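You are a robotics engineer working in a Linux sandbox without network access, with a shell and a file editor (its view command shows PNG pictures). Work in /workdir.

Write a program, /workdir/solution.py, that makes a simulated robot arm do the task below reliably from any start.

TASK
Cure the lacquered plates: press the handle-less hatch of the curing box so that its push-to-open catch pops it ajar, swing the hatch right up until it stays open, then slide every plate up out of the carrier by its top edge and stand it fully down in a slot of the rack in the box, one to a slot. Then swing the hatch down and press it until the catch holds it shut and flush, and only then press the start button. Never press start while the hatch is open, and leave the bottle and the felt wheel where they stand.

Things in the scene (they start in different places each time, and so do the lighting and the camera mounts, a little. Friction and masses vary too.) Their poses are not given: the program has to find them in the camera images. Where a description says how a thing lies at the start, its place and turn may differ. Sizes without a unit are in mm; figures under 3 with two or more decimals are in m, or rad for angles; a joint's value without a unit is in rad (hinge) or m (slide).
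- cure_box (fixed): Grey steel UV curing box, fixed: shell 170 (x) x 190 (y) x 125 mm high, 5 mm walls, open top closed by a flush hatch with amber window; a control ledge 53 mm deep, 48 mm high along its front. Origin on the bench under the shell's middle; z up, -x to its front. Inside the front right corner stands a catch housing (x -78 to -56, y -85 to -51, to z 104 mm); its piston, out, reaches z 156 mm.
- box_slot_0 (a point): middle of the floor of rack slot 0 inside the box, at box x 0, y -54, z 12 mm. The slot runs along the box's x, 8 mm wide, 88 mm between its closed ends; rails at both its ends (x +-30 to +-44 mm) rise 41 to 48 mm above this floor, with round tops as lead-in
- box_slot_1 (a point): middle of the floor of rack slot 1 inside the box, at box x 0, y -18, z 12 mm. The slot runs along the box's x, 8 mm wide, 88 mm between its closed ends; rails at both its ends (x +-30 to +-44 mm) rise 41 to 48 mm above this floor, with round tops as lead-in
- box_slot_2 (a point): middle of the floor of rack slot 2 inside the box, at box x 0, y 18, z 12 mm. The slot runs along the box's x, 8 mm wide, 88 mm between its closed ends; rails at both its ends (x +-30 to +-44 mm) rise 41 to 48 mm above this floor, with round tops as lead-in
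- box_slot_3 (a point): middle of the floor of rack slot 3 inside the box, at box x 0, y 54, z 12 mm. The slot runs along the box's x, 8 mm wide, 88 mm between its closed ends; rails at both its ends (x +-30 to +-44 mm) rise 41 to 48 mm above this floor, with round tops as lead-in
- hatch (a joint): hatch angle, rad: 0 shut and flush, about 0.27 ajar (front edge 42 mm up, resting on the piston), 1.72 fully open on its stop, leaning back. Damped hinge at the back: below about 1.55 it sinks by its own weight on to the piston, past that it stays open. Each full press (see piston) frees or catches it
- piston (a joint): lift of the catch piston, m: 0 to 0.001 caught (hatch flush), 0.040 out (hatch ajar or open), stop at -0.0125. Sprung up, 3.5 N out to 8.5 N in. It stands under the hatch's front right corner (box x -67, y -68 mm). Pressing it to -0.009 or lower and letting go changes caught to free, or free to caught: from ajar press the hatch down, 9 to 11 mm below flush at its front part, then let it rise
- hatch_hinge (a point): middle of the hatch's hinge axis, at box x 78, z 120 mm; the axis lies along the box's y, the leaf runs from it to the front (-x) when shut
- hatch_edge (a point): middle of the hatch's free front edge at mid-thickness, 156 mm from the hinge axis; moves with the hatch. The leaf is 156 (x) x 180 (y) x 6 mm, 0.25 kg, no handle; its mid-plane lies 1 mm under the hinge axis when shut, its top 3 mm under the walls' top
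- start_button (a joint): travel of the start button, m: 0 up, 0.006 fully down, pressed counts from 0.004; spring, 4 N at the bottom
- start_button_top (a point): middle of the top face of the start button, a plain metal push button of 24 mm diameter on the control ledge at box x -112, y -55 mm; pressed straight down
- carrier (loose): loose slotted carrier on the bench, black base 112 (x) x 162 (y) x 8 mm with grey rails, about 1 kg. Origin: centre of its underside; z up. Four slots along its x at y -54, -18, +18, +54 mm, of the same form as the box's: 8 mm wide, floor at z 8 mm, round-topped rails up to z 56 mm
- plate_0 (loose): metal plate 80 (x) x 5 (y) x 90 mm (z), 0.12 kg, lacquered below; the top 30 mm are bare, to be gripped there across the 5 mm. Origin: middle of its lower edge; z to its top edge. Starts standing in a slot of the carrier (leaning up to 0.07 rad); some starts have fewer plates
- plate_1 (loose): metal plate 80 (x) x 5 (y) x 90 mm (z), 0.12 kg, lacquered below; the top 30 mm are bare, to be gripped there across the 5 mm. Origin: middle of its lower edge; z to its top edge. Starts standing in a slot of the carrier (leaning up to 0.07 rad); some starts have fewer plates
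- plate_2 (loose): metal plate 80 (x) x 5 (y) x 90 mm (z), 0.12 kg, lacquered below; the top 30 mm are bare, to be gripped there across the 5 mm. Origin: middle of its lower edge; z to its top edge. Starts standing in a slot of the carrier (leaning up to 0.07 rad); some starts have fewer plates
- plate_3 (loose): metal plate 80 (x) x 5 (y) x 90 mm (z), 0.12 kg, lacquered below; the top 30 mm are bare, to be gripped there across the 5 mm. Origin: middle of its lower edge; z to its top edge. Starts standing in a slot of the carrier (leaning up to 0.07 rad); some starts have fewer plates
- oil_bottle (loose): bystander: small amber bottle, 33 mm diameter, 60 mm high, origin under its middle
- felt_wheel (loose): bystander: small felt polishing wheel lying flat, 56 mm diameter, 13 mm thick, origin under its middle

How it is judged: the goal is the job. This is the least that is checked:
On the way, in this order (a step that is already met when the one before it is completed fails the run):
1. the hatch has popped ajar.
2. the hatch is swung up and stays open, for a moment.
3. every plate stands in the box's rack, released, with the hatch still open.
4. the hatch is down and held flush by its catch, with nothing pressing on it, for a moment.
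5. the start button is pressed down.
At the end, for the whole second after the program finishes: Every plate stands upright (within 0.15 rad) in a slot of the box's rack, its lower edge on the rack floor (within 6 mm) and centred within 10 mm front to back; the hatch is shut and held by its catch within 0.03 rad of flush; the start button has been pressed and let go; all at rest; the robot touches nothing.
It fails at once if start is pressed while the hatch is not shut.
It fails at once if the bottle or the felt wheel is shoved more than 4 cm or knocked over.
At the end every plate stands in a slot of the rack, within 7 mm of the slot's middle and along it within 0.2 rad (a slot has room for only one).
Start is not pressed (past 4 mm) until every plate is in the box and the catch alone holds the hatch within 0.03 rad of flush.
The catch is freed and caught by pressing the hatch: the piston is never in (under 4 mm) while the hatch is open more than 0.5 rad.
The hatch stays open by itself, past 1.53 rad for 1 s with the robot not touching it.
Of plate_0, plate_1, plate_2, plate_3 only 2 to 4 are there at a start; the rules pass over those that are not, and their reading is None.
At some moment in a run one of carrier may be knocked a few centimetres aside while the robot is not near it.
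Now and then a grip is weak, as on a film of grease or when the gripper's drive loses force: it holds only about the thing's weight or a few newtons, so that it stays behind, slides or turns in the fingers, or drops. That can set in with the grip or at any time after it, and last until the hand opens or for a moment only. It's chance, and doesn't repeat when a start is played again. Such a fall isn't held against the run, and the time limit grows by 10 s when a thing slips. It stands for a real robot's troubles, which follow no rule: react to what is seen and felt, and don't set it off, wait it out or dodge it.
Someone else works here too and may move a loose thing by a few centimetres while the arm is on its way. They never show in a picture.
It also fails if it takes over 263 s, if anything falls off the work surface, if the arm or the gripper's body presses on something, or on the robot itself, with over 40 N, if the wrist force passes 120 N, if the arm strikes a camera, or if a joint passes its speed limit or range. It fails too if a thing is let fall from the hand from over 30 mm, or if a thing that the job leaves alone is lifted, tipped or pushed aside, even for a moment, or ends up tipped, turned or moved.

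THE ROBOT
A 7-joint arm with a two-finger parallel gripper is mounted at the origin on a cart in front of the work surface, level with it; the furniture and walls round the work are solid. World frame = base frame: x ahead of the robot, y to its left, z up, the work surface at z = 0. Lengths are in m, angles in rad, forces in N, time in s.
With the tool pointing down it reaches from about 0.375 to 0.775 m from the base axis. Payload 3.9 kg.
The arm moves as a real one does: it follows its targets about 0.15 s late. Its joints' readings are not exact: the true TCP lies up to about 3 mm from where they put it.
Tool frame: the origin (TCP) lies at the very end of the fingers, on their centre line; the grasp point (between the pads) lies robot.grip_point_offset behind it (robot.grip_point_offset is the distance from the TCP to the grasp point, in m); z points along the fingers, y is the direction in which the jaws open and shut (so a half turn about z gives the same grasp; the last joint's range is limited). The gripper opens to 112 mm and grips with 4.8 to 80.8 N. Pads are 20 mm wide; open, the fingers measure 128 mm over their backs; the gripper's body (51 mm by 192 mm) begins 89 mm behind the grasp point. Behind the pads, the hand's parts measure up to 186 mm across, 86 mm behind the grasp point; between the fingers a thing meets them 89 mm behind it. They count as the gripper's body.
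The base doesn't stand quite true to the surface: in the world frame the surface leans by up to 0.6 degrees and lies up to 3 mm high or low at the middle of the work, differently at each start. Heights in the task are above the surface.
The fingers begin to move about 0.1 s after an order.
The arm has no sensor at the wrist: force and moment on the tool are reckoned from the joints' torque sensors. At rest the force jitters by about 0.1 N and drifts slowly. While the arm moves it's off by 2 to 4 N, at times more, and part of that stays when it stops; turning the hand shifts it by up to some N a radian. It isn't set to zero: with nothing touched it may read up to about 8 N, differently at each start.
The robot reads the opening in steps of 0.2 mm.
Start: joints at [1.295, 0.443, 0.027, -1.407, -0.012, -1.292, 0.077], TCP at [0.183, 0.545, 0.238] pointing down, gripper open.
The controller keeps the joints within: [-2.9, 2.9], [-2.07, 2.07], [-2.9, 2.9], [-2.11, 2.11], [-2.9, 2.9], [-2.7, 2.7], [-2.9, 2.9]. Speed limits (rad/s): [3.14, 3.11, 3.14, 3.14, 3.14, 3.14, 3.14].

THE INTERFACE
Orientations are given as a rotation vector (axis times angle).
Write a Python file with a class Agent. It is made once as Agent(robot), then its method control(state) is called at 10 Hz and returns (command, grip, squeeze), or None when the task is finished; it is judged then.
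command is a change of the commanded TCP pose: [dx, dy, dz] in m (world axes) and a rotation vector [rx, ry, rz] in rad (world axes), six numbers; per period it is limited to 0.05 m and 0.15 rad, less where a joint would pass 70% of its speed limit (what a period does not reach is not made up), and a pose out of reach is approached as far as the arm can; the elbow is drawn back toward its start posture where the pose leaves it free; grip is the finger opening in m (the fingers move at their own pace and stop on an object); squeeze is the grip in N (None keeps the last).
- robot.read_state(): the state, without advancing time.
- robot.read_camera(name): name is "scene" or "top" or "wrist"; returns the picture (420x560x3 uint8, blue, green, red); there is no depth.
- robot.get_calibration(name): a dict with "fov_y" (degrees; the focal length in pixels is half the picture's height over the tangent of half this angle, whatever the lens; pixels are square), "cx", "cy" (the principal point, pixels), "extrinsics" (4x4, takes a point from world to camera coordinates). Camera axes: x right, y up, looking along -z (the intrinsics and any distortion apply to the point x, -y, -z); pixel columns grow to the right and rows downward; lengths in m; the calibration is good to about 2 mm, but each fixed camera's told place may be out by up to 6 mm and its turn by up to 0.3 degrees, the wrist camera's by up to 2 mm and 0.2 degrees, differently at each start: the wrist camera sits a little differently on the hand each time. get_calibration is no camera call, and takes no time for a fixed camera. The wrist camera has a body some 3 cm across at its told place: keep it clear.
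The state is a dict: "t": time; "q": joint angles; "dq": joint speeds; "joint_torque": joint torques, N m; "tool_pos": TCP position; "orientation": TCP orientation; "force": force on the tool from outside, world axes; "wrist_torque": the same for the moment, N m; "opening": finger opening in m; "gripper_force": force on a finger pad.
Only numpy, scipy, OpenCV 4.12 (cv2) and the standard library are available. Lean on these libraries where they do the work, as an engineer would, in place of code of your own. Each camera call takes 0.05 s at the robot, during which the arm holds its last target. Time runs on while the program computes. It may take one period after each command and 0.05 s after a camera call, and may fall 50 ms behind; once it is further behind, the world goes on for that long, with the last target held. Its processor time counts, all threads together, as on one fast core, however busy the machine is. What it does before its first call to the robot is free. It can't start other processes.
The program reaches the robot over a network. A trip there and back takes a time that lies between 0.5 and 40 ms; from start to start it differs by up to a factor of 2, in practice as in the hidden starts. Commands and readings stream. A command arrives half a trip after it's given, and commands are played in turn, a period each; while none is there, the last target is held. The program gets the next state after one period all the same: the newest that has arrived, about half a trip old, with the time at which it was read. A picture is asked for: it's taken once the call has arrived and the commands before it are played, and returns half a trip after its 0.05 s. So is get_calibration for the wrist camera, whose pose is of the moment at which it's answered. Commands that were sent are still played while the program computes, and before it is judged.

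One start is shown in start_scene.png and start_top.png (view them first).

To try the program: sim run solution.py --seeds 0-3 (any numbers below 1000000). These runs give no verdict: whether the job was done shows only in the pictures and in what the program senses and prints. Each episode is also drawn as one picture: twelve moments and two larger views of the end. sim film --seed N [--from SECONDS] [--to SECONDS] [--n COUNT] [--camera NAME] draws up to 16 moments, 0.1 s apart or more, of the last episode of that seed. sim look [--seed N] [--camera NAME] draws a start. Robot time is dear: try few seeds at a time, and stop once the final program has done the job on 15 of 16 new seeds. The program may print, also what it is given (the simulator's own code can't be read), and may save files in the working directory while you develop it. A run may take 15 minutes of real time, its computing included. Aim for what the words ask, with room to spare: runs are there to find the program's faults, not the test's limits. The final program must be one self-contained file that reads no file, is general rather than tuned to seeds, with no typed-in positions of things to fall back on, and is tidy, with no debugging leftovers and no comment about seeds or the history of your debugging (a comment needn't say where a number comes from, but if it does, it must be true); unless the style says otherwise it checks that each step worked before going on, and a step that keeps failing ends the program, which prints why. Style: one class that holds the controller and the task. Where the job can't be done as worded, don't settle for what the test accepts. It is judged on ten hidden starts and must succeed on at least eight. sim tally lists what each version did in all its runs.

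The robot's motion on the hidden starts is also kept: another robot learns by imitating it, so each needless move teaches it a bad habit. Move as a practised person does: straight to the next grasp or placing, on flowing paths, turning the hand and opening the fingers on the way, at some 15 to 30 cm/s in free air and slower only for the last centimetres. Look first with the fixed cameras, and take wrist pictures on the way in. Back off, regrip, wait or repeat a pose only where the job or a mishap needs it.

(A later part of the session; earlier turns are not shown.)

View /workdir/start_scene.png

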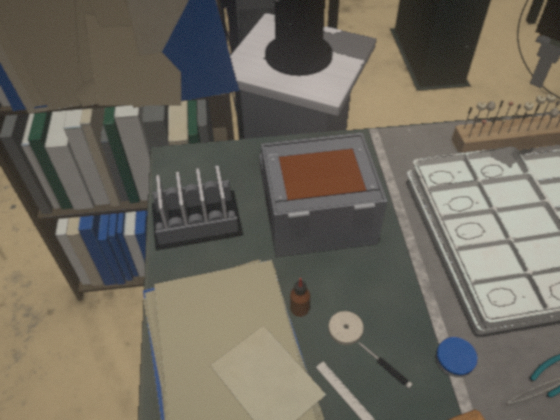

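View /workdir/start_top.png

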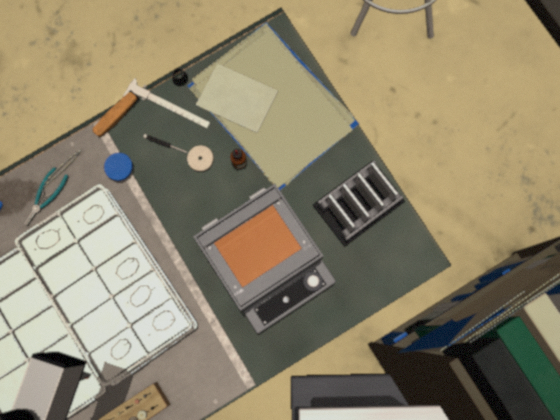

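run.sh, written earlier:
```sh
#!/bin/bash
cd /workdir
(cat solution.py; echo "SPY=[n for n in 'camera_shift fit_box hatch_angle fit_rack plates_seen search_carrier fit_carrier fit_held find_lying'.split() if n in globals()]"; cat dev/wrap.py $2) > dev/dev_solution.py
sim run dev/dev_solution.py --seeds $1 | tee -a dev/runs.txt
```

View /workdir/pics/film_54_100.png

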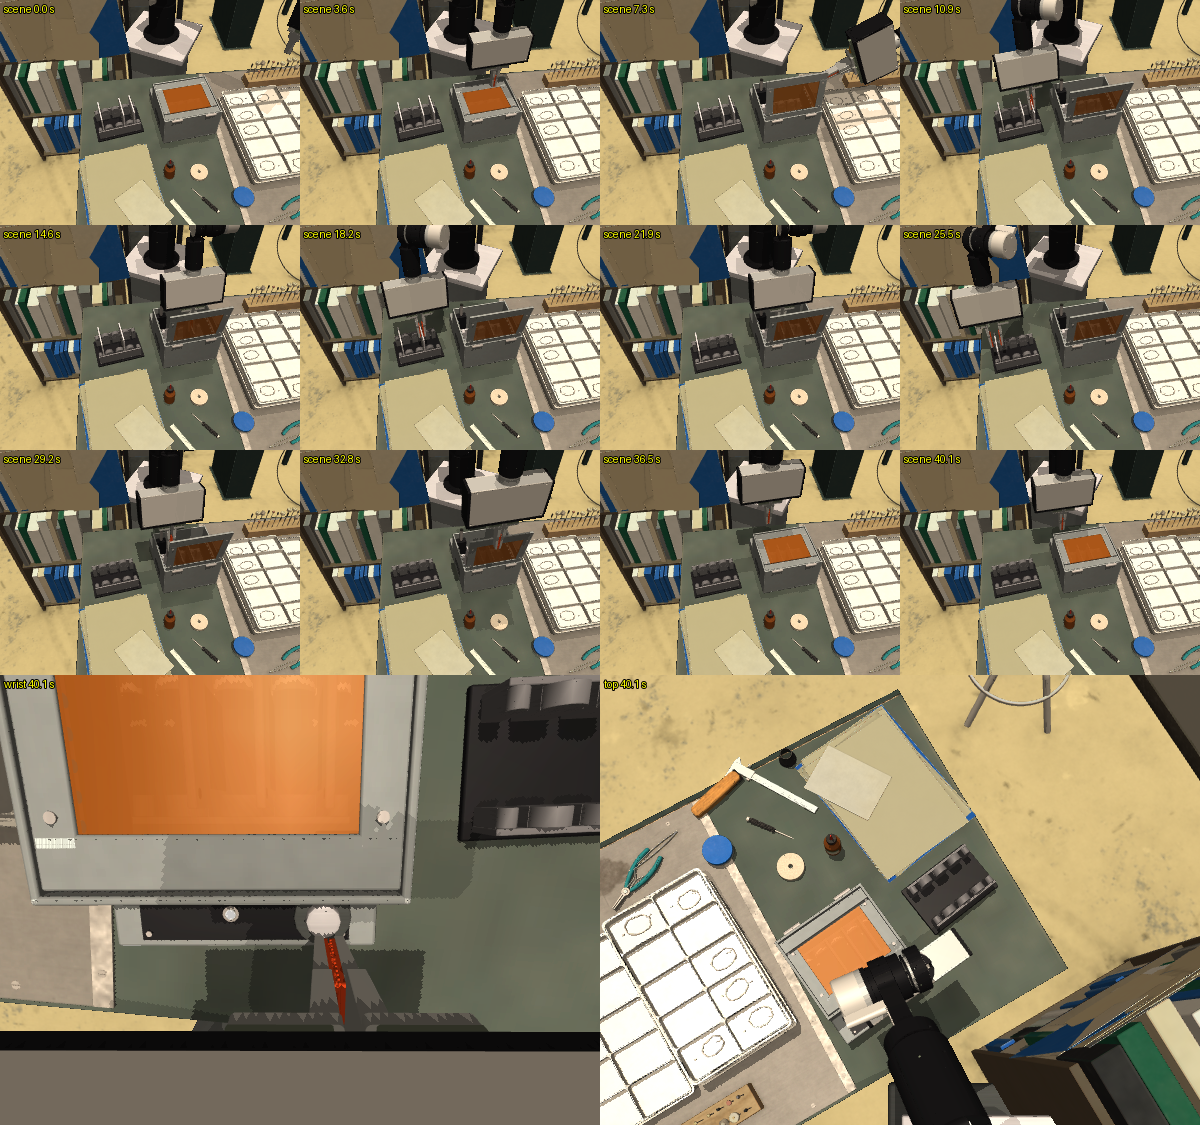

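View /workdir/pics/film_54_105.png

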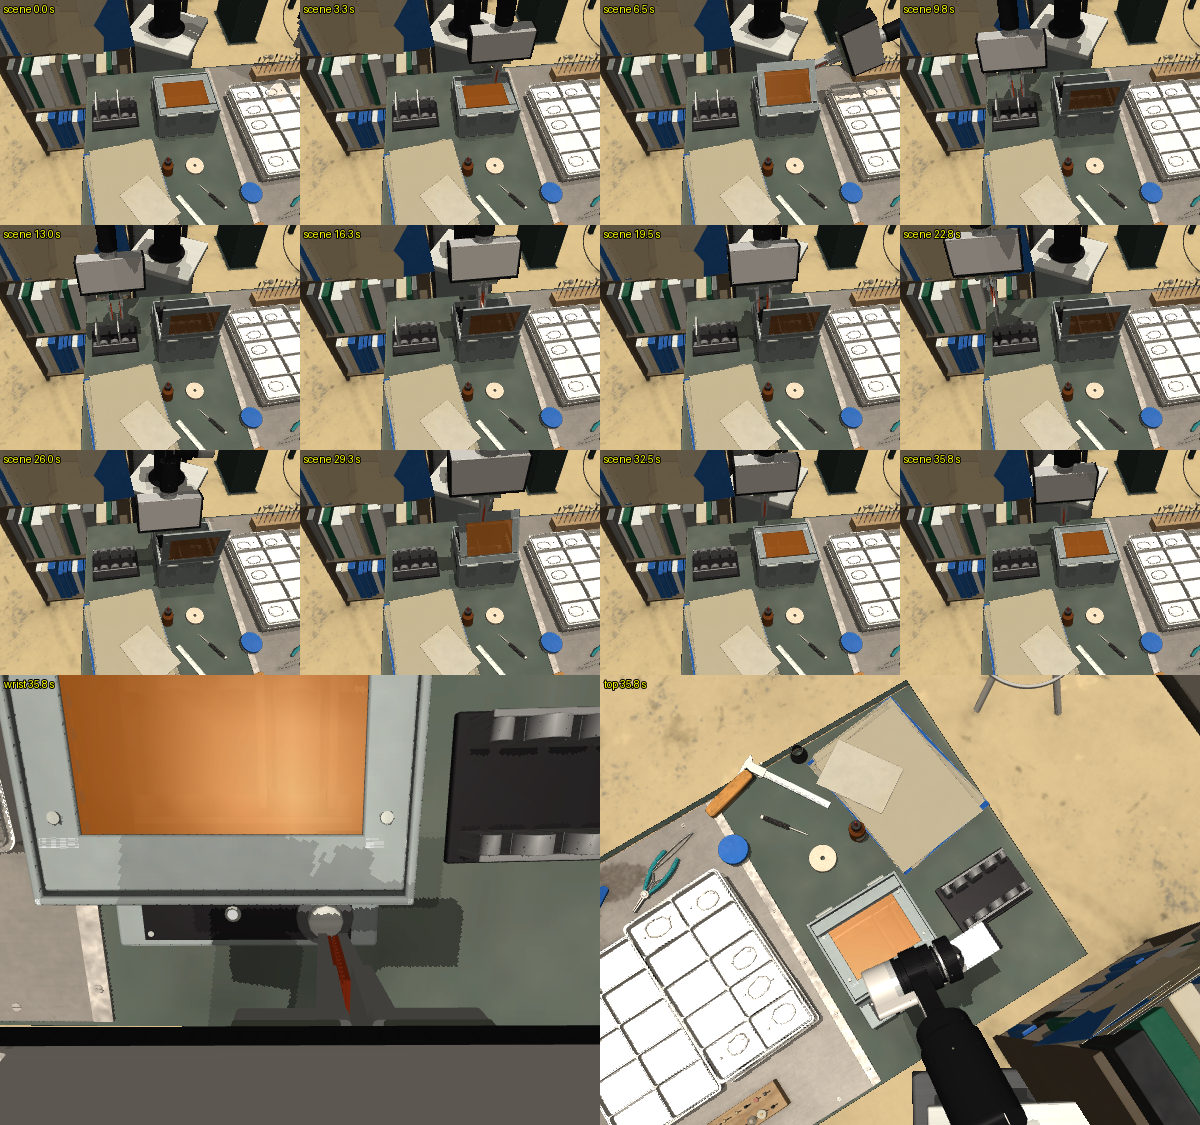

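```bash
cd /workdir && sim film --seed 105 --from 9.4 --to 15.4 --n 16 --camera wrist; sim film --seed 105 --from 9.4 --to 15.4 --n 16 --camera scene; cat dev/run.sh
```

```text
picture: /workdir/pics/part_1_105.png
picture: /workdir/pics/part_2_105.png
#!/bin/bash
cd /workdir
(cat solution.py; echo "SPY=[n for n in 'camera_shift fit_box hatch_angle fit_rack plates_in_carrier plate_in_slot search_carrier fit_carrier plate_along fit_held find_lying'.split() if n in globals()]"; cat dev/wrap.py $2) > dev/dev_solution.py
sim run dev/dev_solution.py --seeds $1 | tee -a dev/runs.txt
```

View /workdir/pics/part_1_105.png

View /workdir/pics/part_2_105.png

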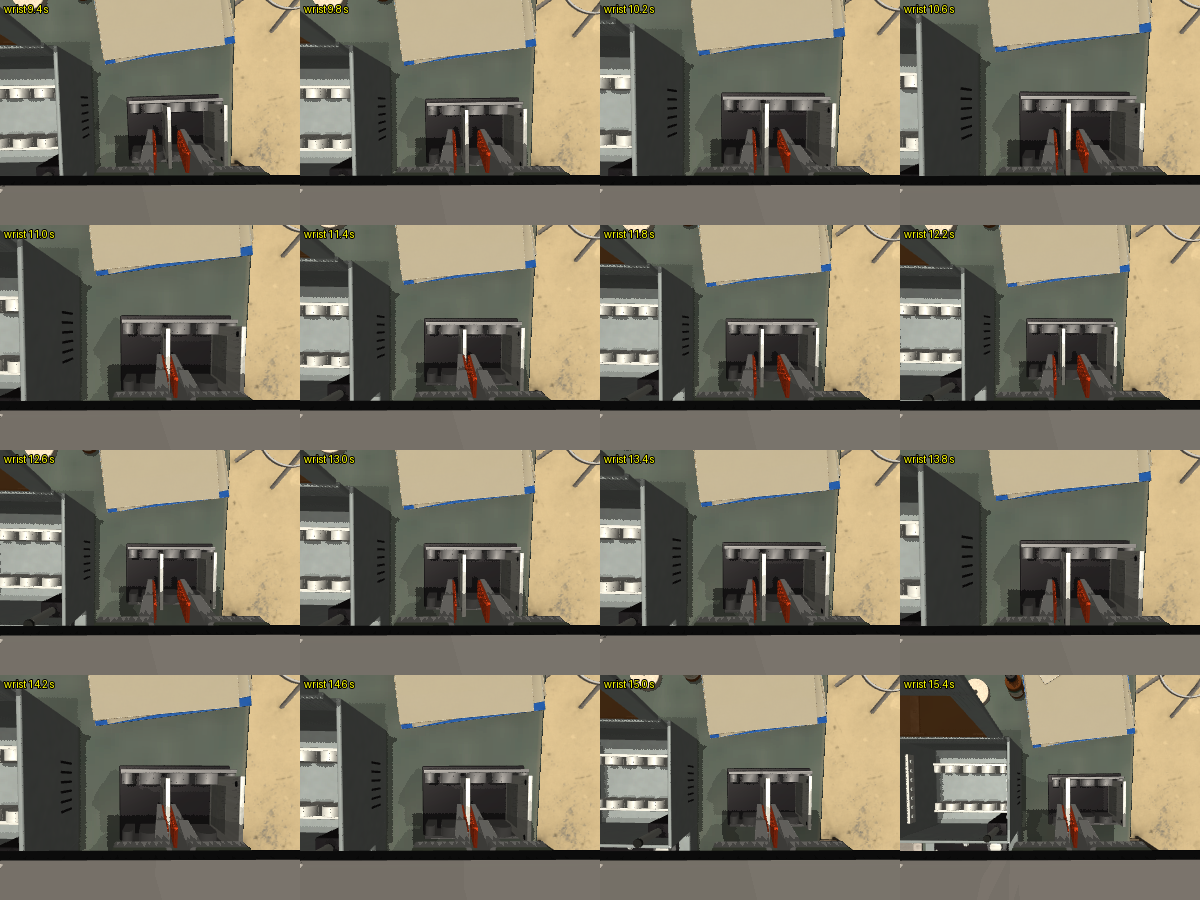

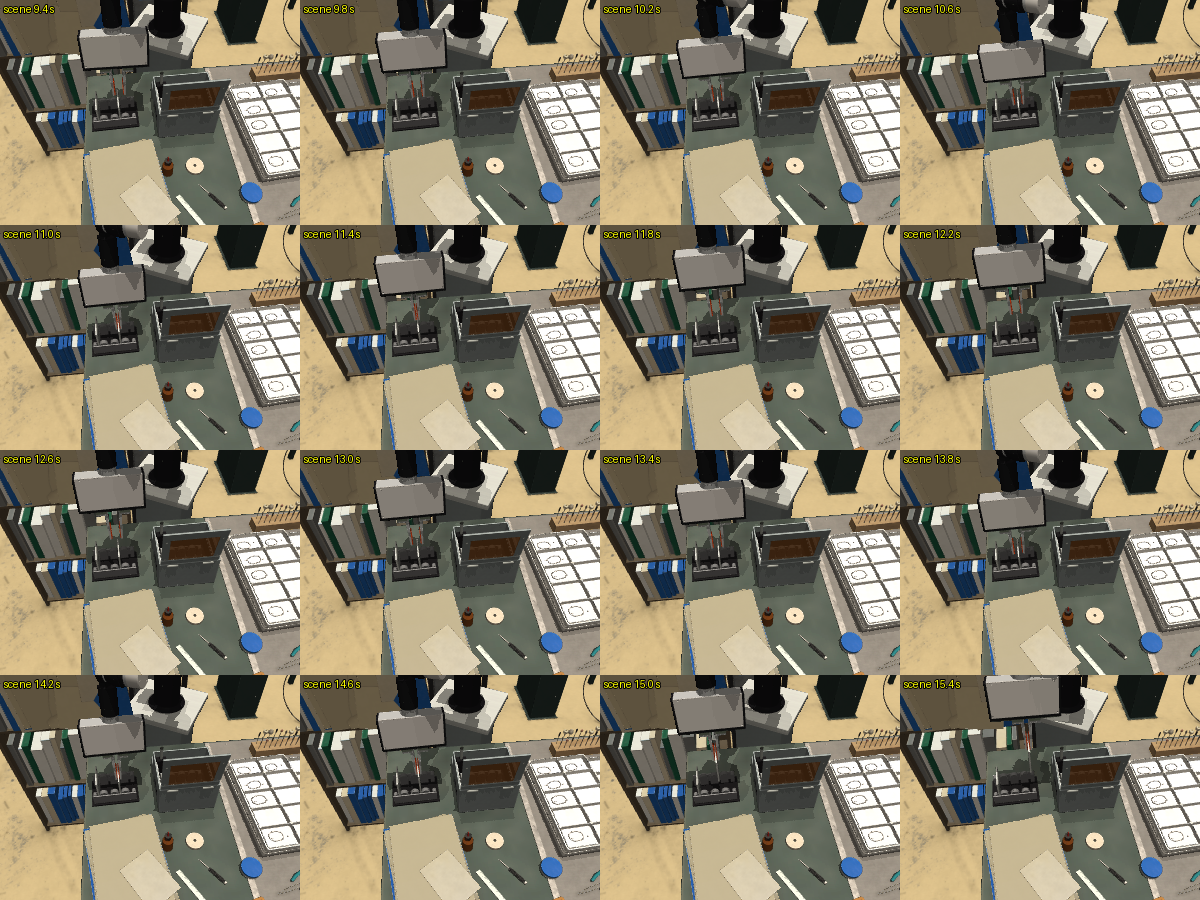

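```bash
cd /workdir && cat > dev/sheet.py <<'E'
import sys,glob,cv2,numpy as np
out=sys.argv[1];rows=[]
for s in sys.argv[2:]:
    f=sorted(glob.glob(f'/workdir/pics/film_*_{s}.png'))[-1]
    im=cv2.imread(f)
    first=im[0:225,0:300]; 
    a=cv2.resize(first[30:190,60:260],(375,300),interpolation=cv2.INTER_CUBIC)
    b=cv2.resize(im[675:,:],(800,300),interpolation=cv2.INTER_AREA)
    r=np.hstack([a,b]); cv2.putText(r,s,(5,290),0,0.8,(0,255,255),2); rows.append(r)
cv2.imwrite(out,np.vstack(rows))
E
python3 dev/sheet.py dev/sheetA.png 101 102 103; python3 dev/sheet.py dev/sheetB.png 104 106 107
```

View /workdir/dev/sheetA.png

View /workdir/dev/sheetB.png

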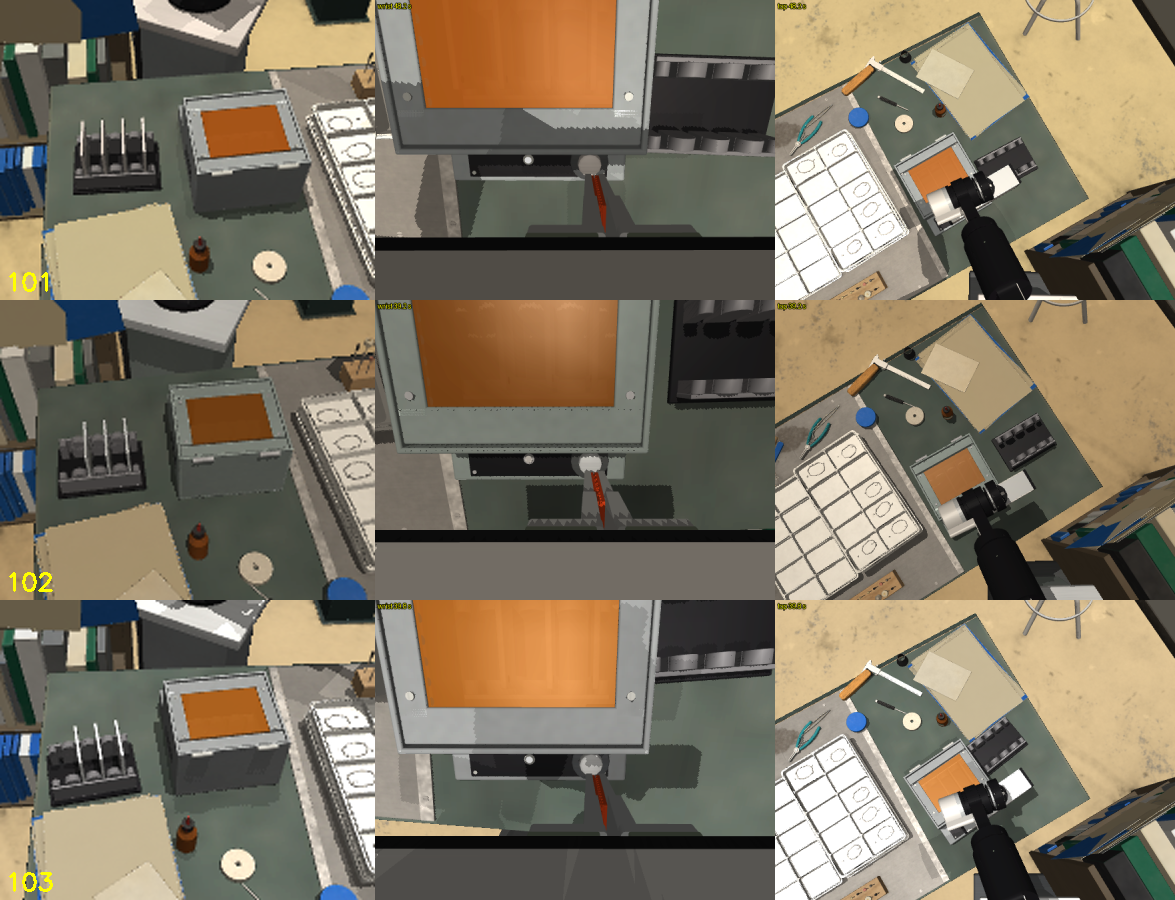

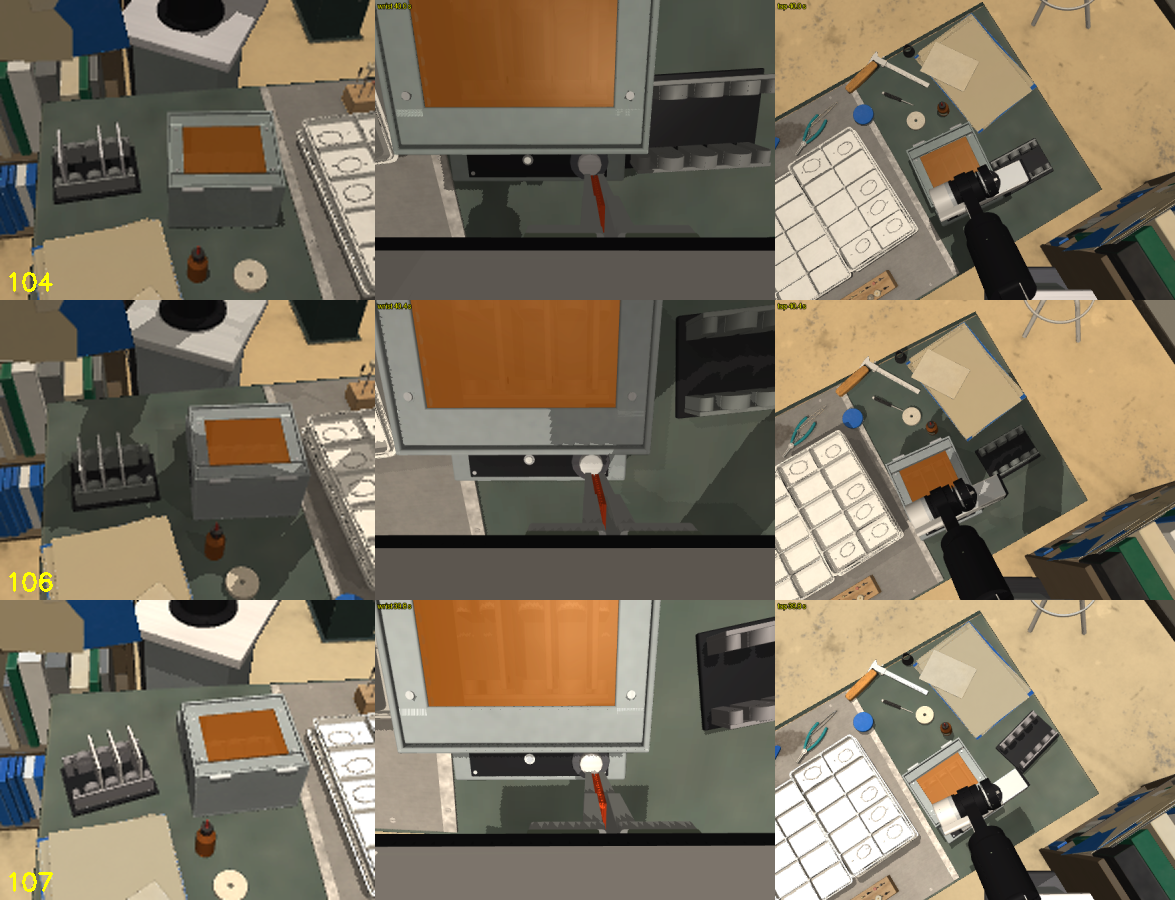

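```bash
cd /workdir && sim run solution.py --seeds 108-115; sim tally | tail -3; python3 dev/sheet.py dev/sheetA.png 108 109 110 111; python3 dev/sheet.py dev/sheetB.png 112 113 114 115
```

View /workdir/dev/sheetA.png

View /workdir/dev/sheetB.png

```text
seed 108: ran (39.88 s, 0.15 s of it while the program computed)
  peaks (forces smoothed over 0.04 s; joint_speed as a share of its limit): {'wrist_N': 25.54, 'joint_speed': 0.43}; upsets: ['carrier knocked at 33.2 s']
seed 109: ran (33.46 s, 0.17 s of it while the program computed)
  peaks (forces smoothed over 0.04 s; joint_speed as a share of its limit): {'wrist_N': 30.28, 'joint_speed': 0.46}
seed 110: ran (39.38 s, 0.17 s of it while the program computed)
  peaks (forces smoothed over 0.04 s; joint_speed as a share of its limit): {'wrist_N': 31.88, 'joint_speed': 0.52}
seed 111: ran (32.78 s, 0.23 s of it while the program computed)
  peaks (forces smoothed over 0.04 s; joint_speed as a share of its limit): {'wrist_N': 24.93, 'joint_speed': 0.6}; upsets: ['carrier knocked at 23.5 s']
seed 112: ran (49.17 s, 0.26 s of it while the program computed)
  peaks (forces smoothed over 0.04 s; joint_speed as a share of its limit): {'wrist_N': 25.94, 'joint_speed': 0.62}; upsets: ['carrier knocked at 30.9 s']
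seed 113: ran (31.87 s, 0.2 s of it while the program computed)
  peaks (forces smoothed over 0.04 s; joint_speed as a share of its limit): {'wrist_N': 32.16, 'joint_speed': 0.4}
seed 114: ran (32.39 s, 0.23 s of it while the program computed)
  peaks (forces smoothed over 0.04 s; joint_speed as a share of its limit): {'wrist_N': 29.17, 'joint_speed': 0.54}
seed 115: ran (47.0 s, 0.14 s of it while the program computed)
  peaks (forces smoothed over 0.04 s; joint_speed as a share of its limit): {'wrist_N': 25.43, 'joint_speed': 0.53}; upsets: ['carrier knocked at 8.5 s']
seed 108 drawn, picture: /workdir/pics/film_62_108.png
seed 109 drawn, picture: /workdir/pics/film_62_109.png
seed 110 drawn, picture: /workdir/pics/film_62_110.png
seed 111 drawn, picture: /workdir/pics/film_62_111.png
seed 112 drawn, picture: /workdir/pics/film_62_112.png
seed 113 drawn, picture: /workdir/pics/film_62_113.png
seed 114 drawn, picture: /workdir/pics/film_62_114.png
seed 115 drawn, picture: /workdir/pics/film_62_115.png
8 run
version 12, dev/dev_solution.py: 2 runs, on seeds 1,4; peak wrist force 84 N, highest fall 0 mm, largest shift of a thing to be left alone 39 mm
version 13, dev/dev_solution.py: 2 runs, on seeds 3-4; peak wrist force 28 N, highest fall 61 mm, largest shift of a thing to be left alone 50 mm
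version 14, solution.py as it stands: 16 runs, on seeds 100-115; peak wrist force 32 N, highest fall 0 mm, largest shift of a thing to be left alone 72 mm
```

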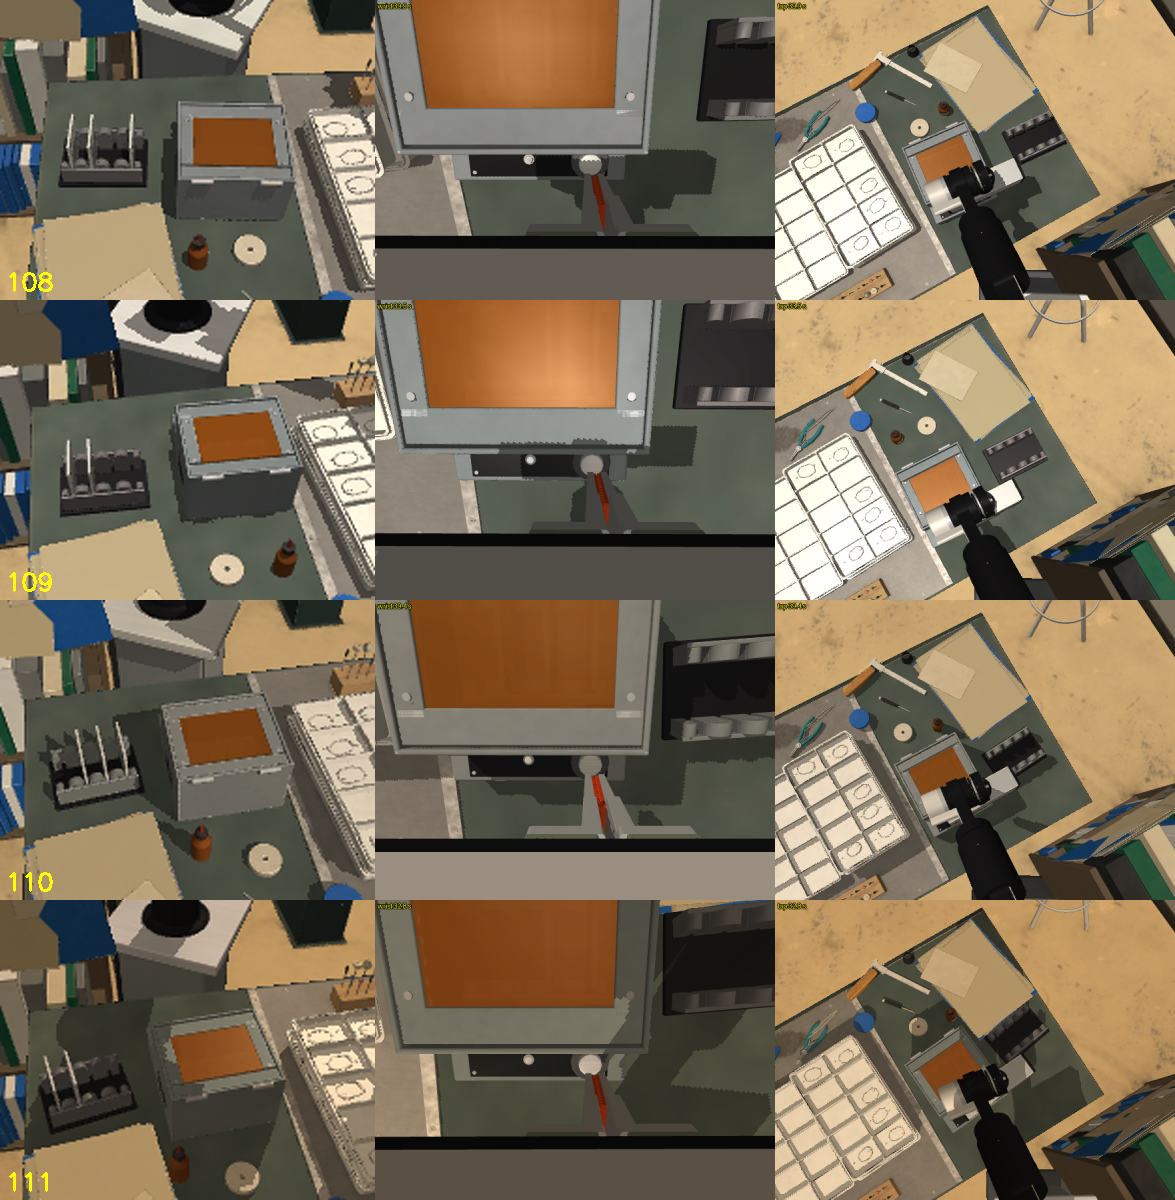

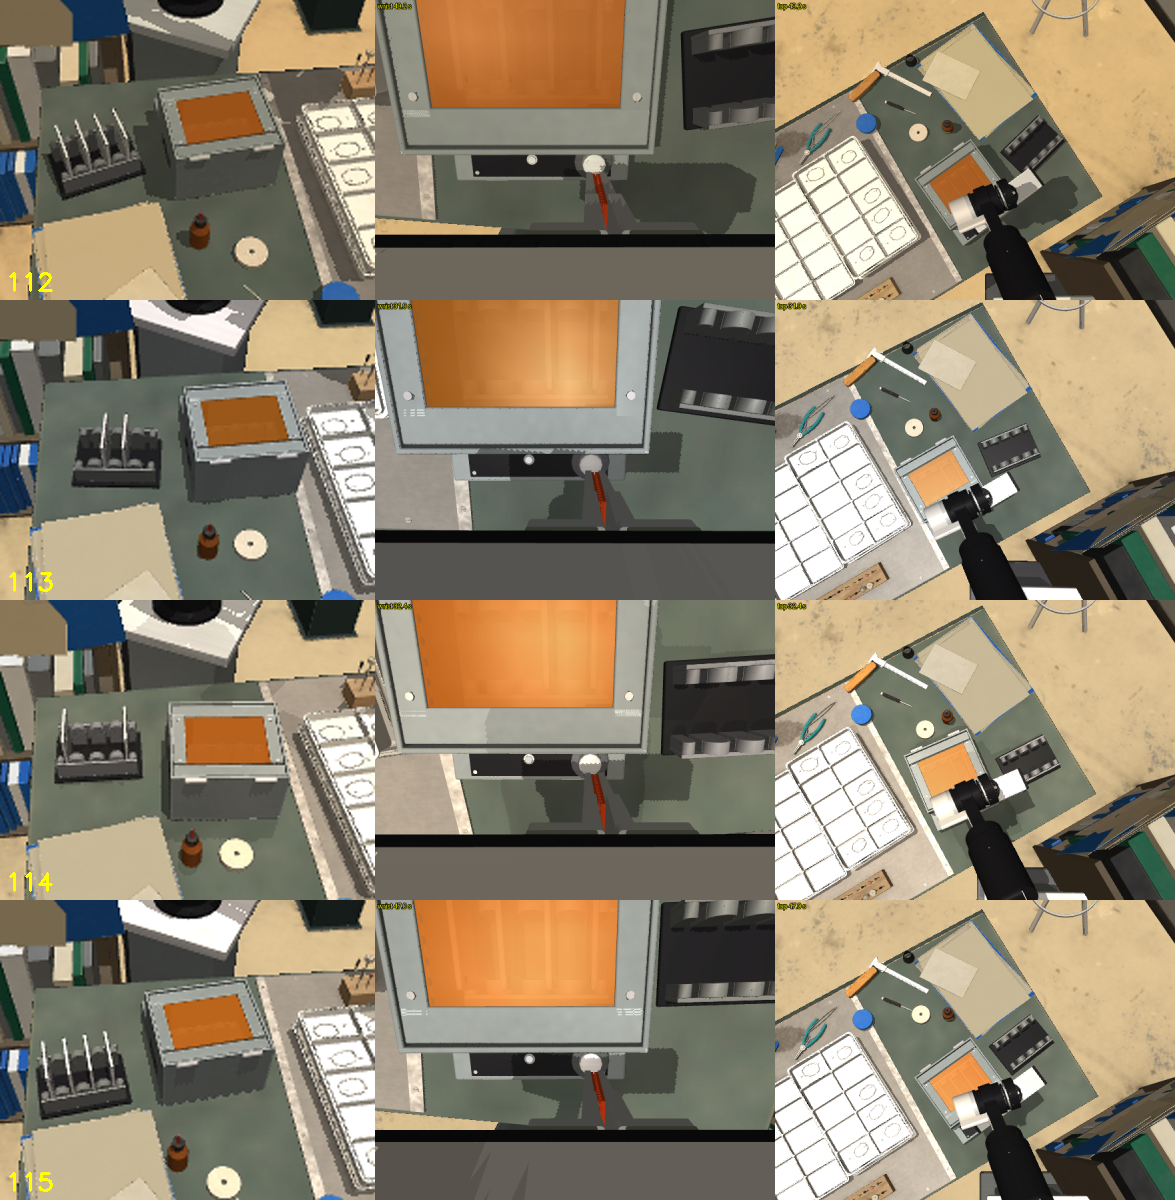

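```bash
cd /workdir && cat > dev/chk.py <<'E'
import subprocess,cv2,numpy as np
T={100:40.09,101:48.23,102:39.22,103:39.8,104:40.03,105:35.78,106:40.41,107:39.78,108:39.88,109:33.46,110:39.38,111:32.78,112:49.17,113:31.87,114:32.39,115:47.0}
def film(s,a,b,n,cam):
    o=subprocess.run(f'sim film --seed {s} --from {a:.1f} --to {b:.1f} --n {n} --camera {cam}',shell=True,capture_output=True,text=True).stdout
    return cv2.imread(o.split()[-1])
for s,t in T.items():
    cv2.imwrite(f'dev/se_{s}.png',film(s,0,t-0.1,2,'scene'))
    cv2.imwrite(f'dev/rk_{s}.png',film(s,t-9.9,t-9.3,2,'wrist'))
print(cv2.imread('dev/se_100.png').shape)
E
python3 dev/chk.py; sim film --seed 104 --from 8 --to 30.5 --n 16 --camera scene
```

```text
(450, 1200, 3)
picture: /workdir/pics/part_35_104.png
```

```bash
cd /workdir && python3 -c "
import cv2,numpy as np
t=[];r=[]
for s in range(100,116):
    im=cv2.imread(f'dev/se_{s}.png');a,b=im[:,:600],im[:,600:]
    g=np.dstack([cv2.cvtColor(x,6) for x in (a,a,b)])[130:410,130:480].copy()
    cv2.putText(g,str(s),(5,270),0,0.7,(0,255,255),2);t.append(g)
    k=cv2.resize(cv2.imread(f'dev/rk_{s}.png')[0:350,80:520],(350,280));cv2.putText(k,str(s),(5,270),0,0.7,(0,255,255),2);r.append(k)
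for n,l in (('A',t),('B',r)): cv2.imwrite(f'dev/sheet{n}.png',np.vstack([np.hstack(l[i:i+4]) for i in range(0,16,4)]))
"
```

View /workdir/dev/sheetA.png

View /workdir/dev/sheetB.png

View /workdir/pics/part_35_104.png

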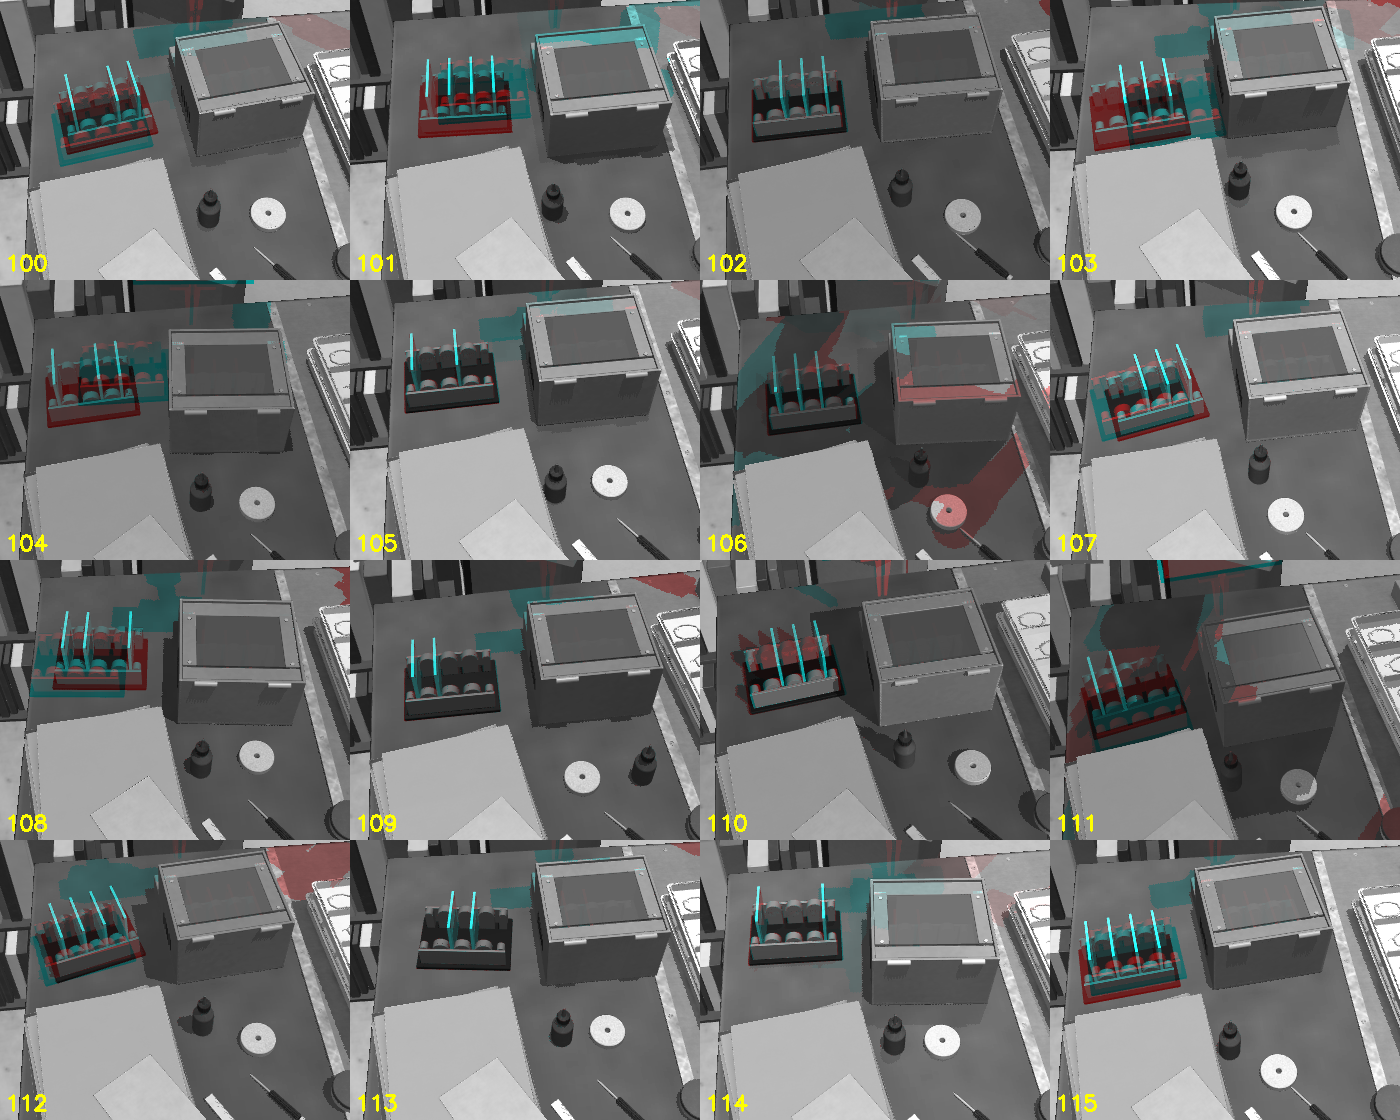

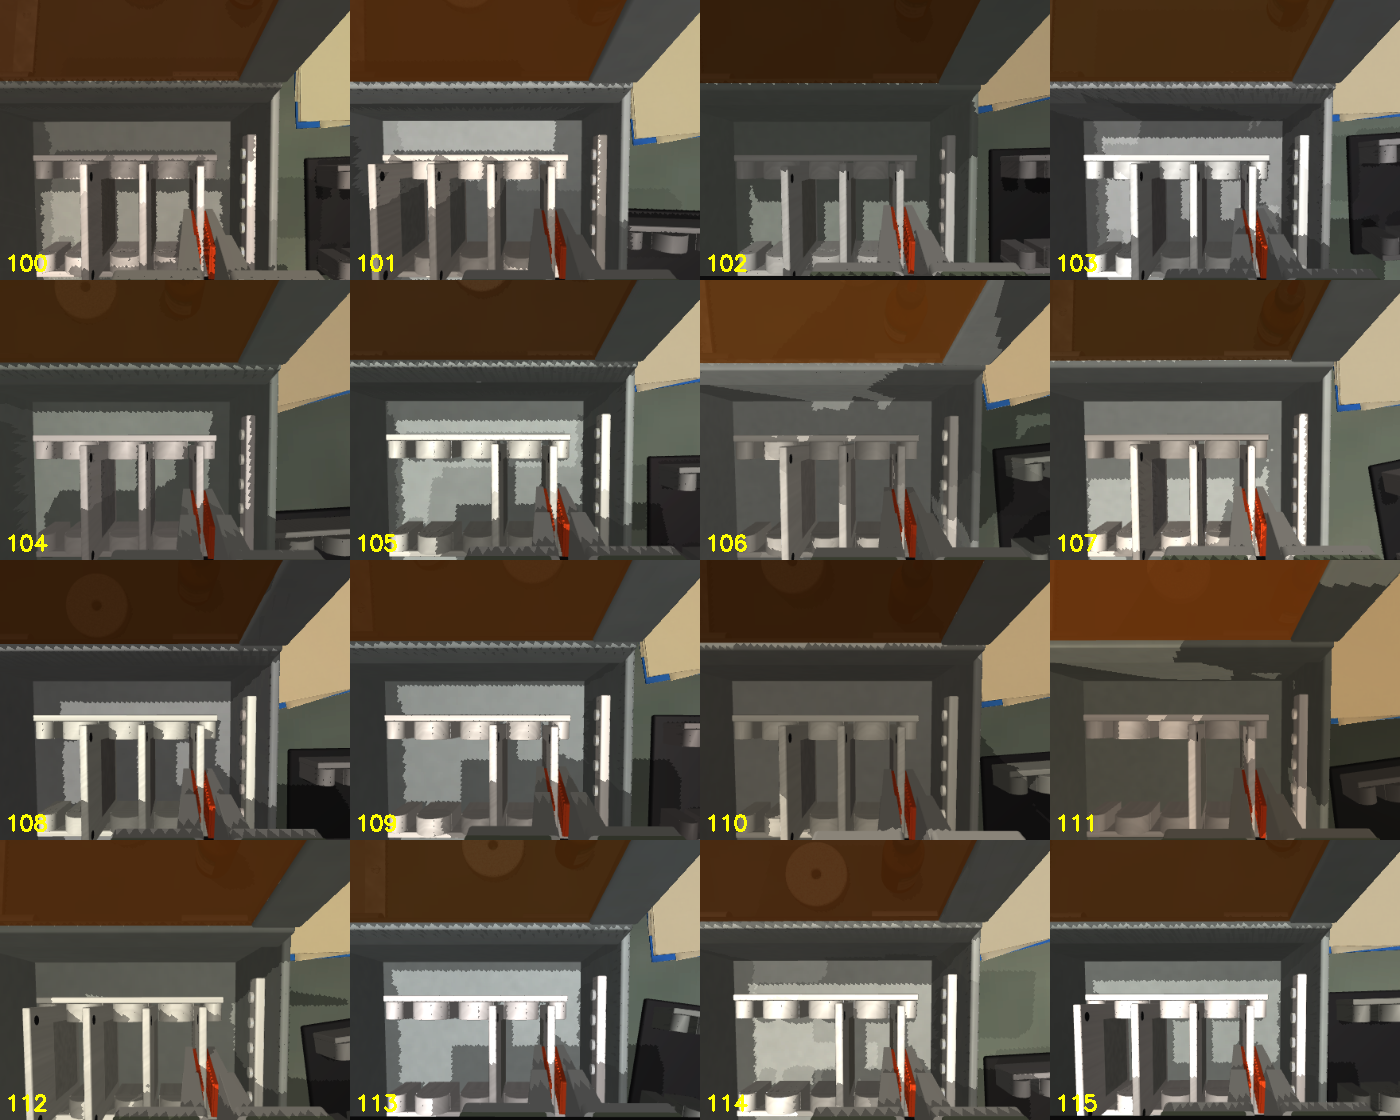

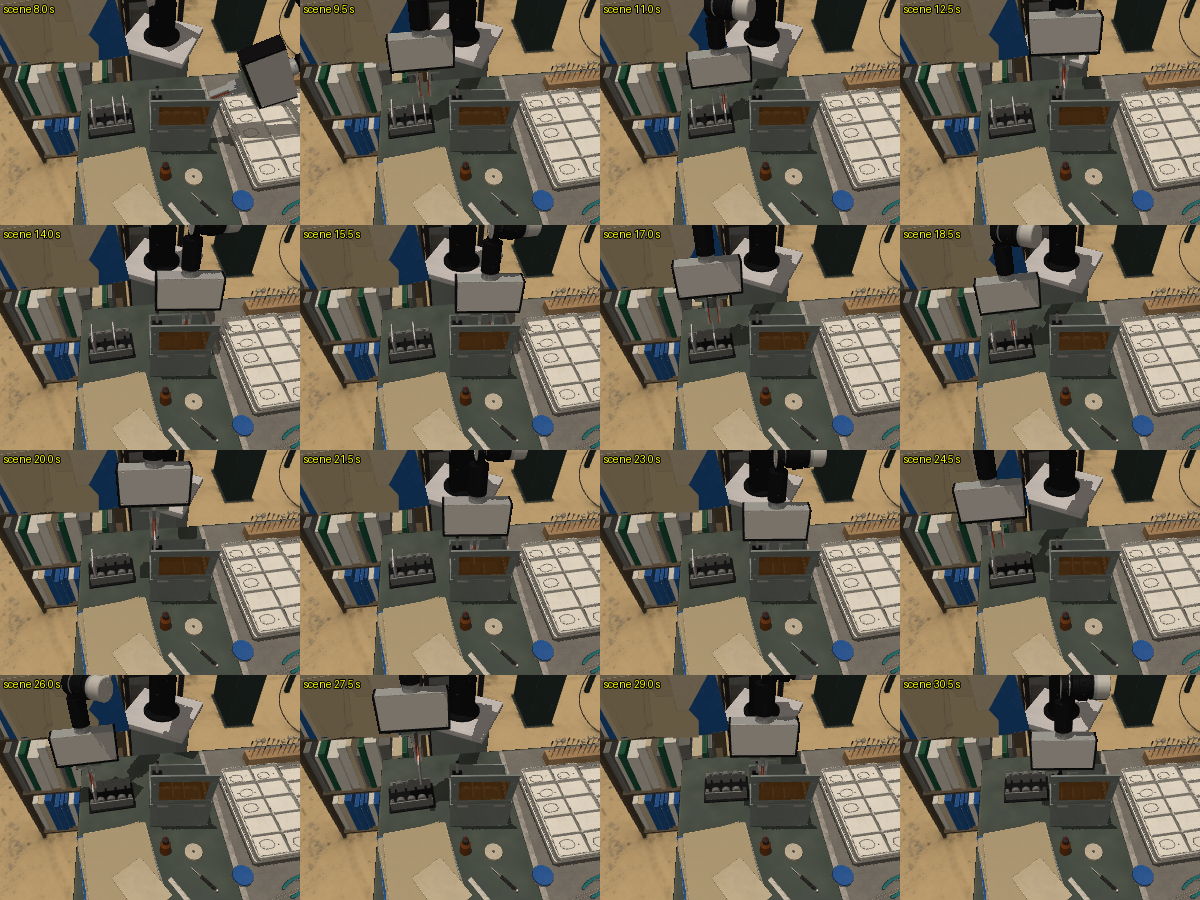

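```bash
cd /workdir && cat > dev/nudge.py <<'E'
import cv2,numpy as np
# front face of the carrier (no plates in it), in the overlay tile's coordinates
R={102:(50,118,150,146),105:(50,108,152,136),106:(62,128,165,158),109:(50,132,154,164),110:(46,118,150,156),113:(64,106,166,134),114:(46,102,146,130)}
for s,(x0,y0,x1,y1) in R.items():
    im=cv2.cvtColor(cv2.imread(f'dev/se_{s}.png'),6).astype(np.float32)
    a,b=im[130:410,130:480],im[130:410,730:1080]
    W=np.array([[1,0,x0],[0,1,y0]],np.float32)
    cc,W=cv2.findTransformECC(a[y0:y1,x0:x1].copy(),b.copy(),W,cv2.MOTION_EUCLIDEAN,(3,200,1e-6),None,1)
    c=np.array([(x1-x0)/2,(y1-y0)/2,1]);d=W@c-c[:2]-[x0,y0]
    print(s,round(cc,2),'mm',np.round(d*[1.76,2.3],1),'turn',round(float(W[1,0]),3))
E
python3 dev/nudge.py; sim film --seed 105 --from 10.7 --to 11.4 --n 8 --camera wrist; sim film --seed 112 --from 8.5 --to 38.5 --n 16 --camera wrist
```

```text
102 0.97 mm [ 2.5 -0.7] turn -0.001
105 0.97 mm [ 2. -1.] turn -0.005
106 0.89 mm [ 2.5 -0.6] turn 0.002
109 0.96 mm [ 1.3 -0.4] turn 0.004
110 0.88 mm [ 3.6 -1.3] turn 0.007
113 0.97 mm [ 0.1 -0.3] turn 0.001
114 0.98 mm [ 2.  -0.3] turn -0.001
picture: /workdir/pics/part_36_105.png
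picture: /workdir/pics/part_37_112.png
```

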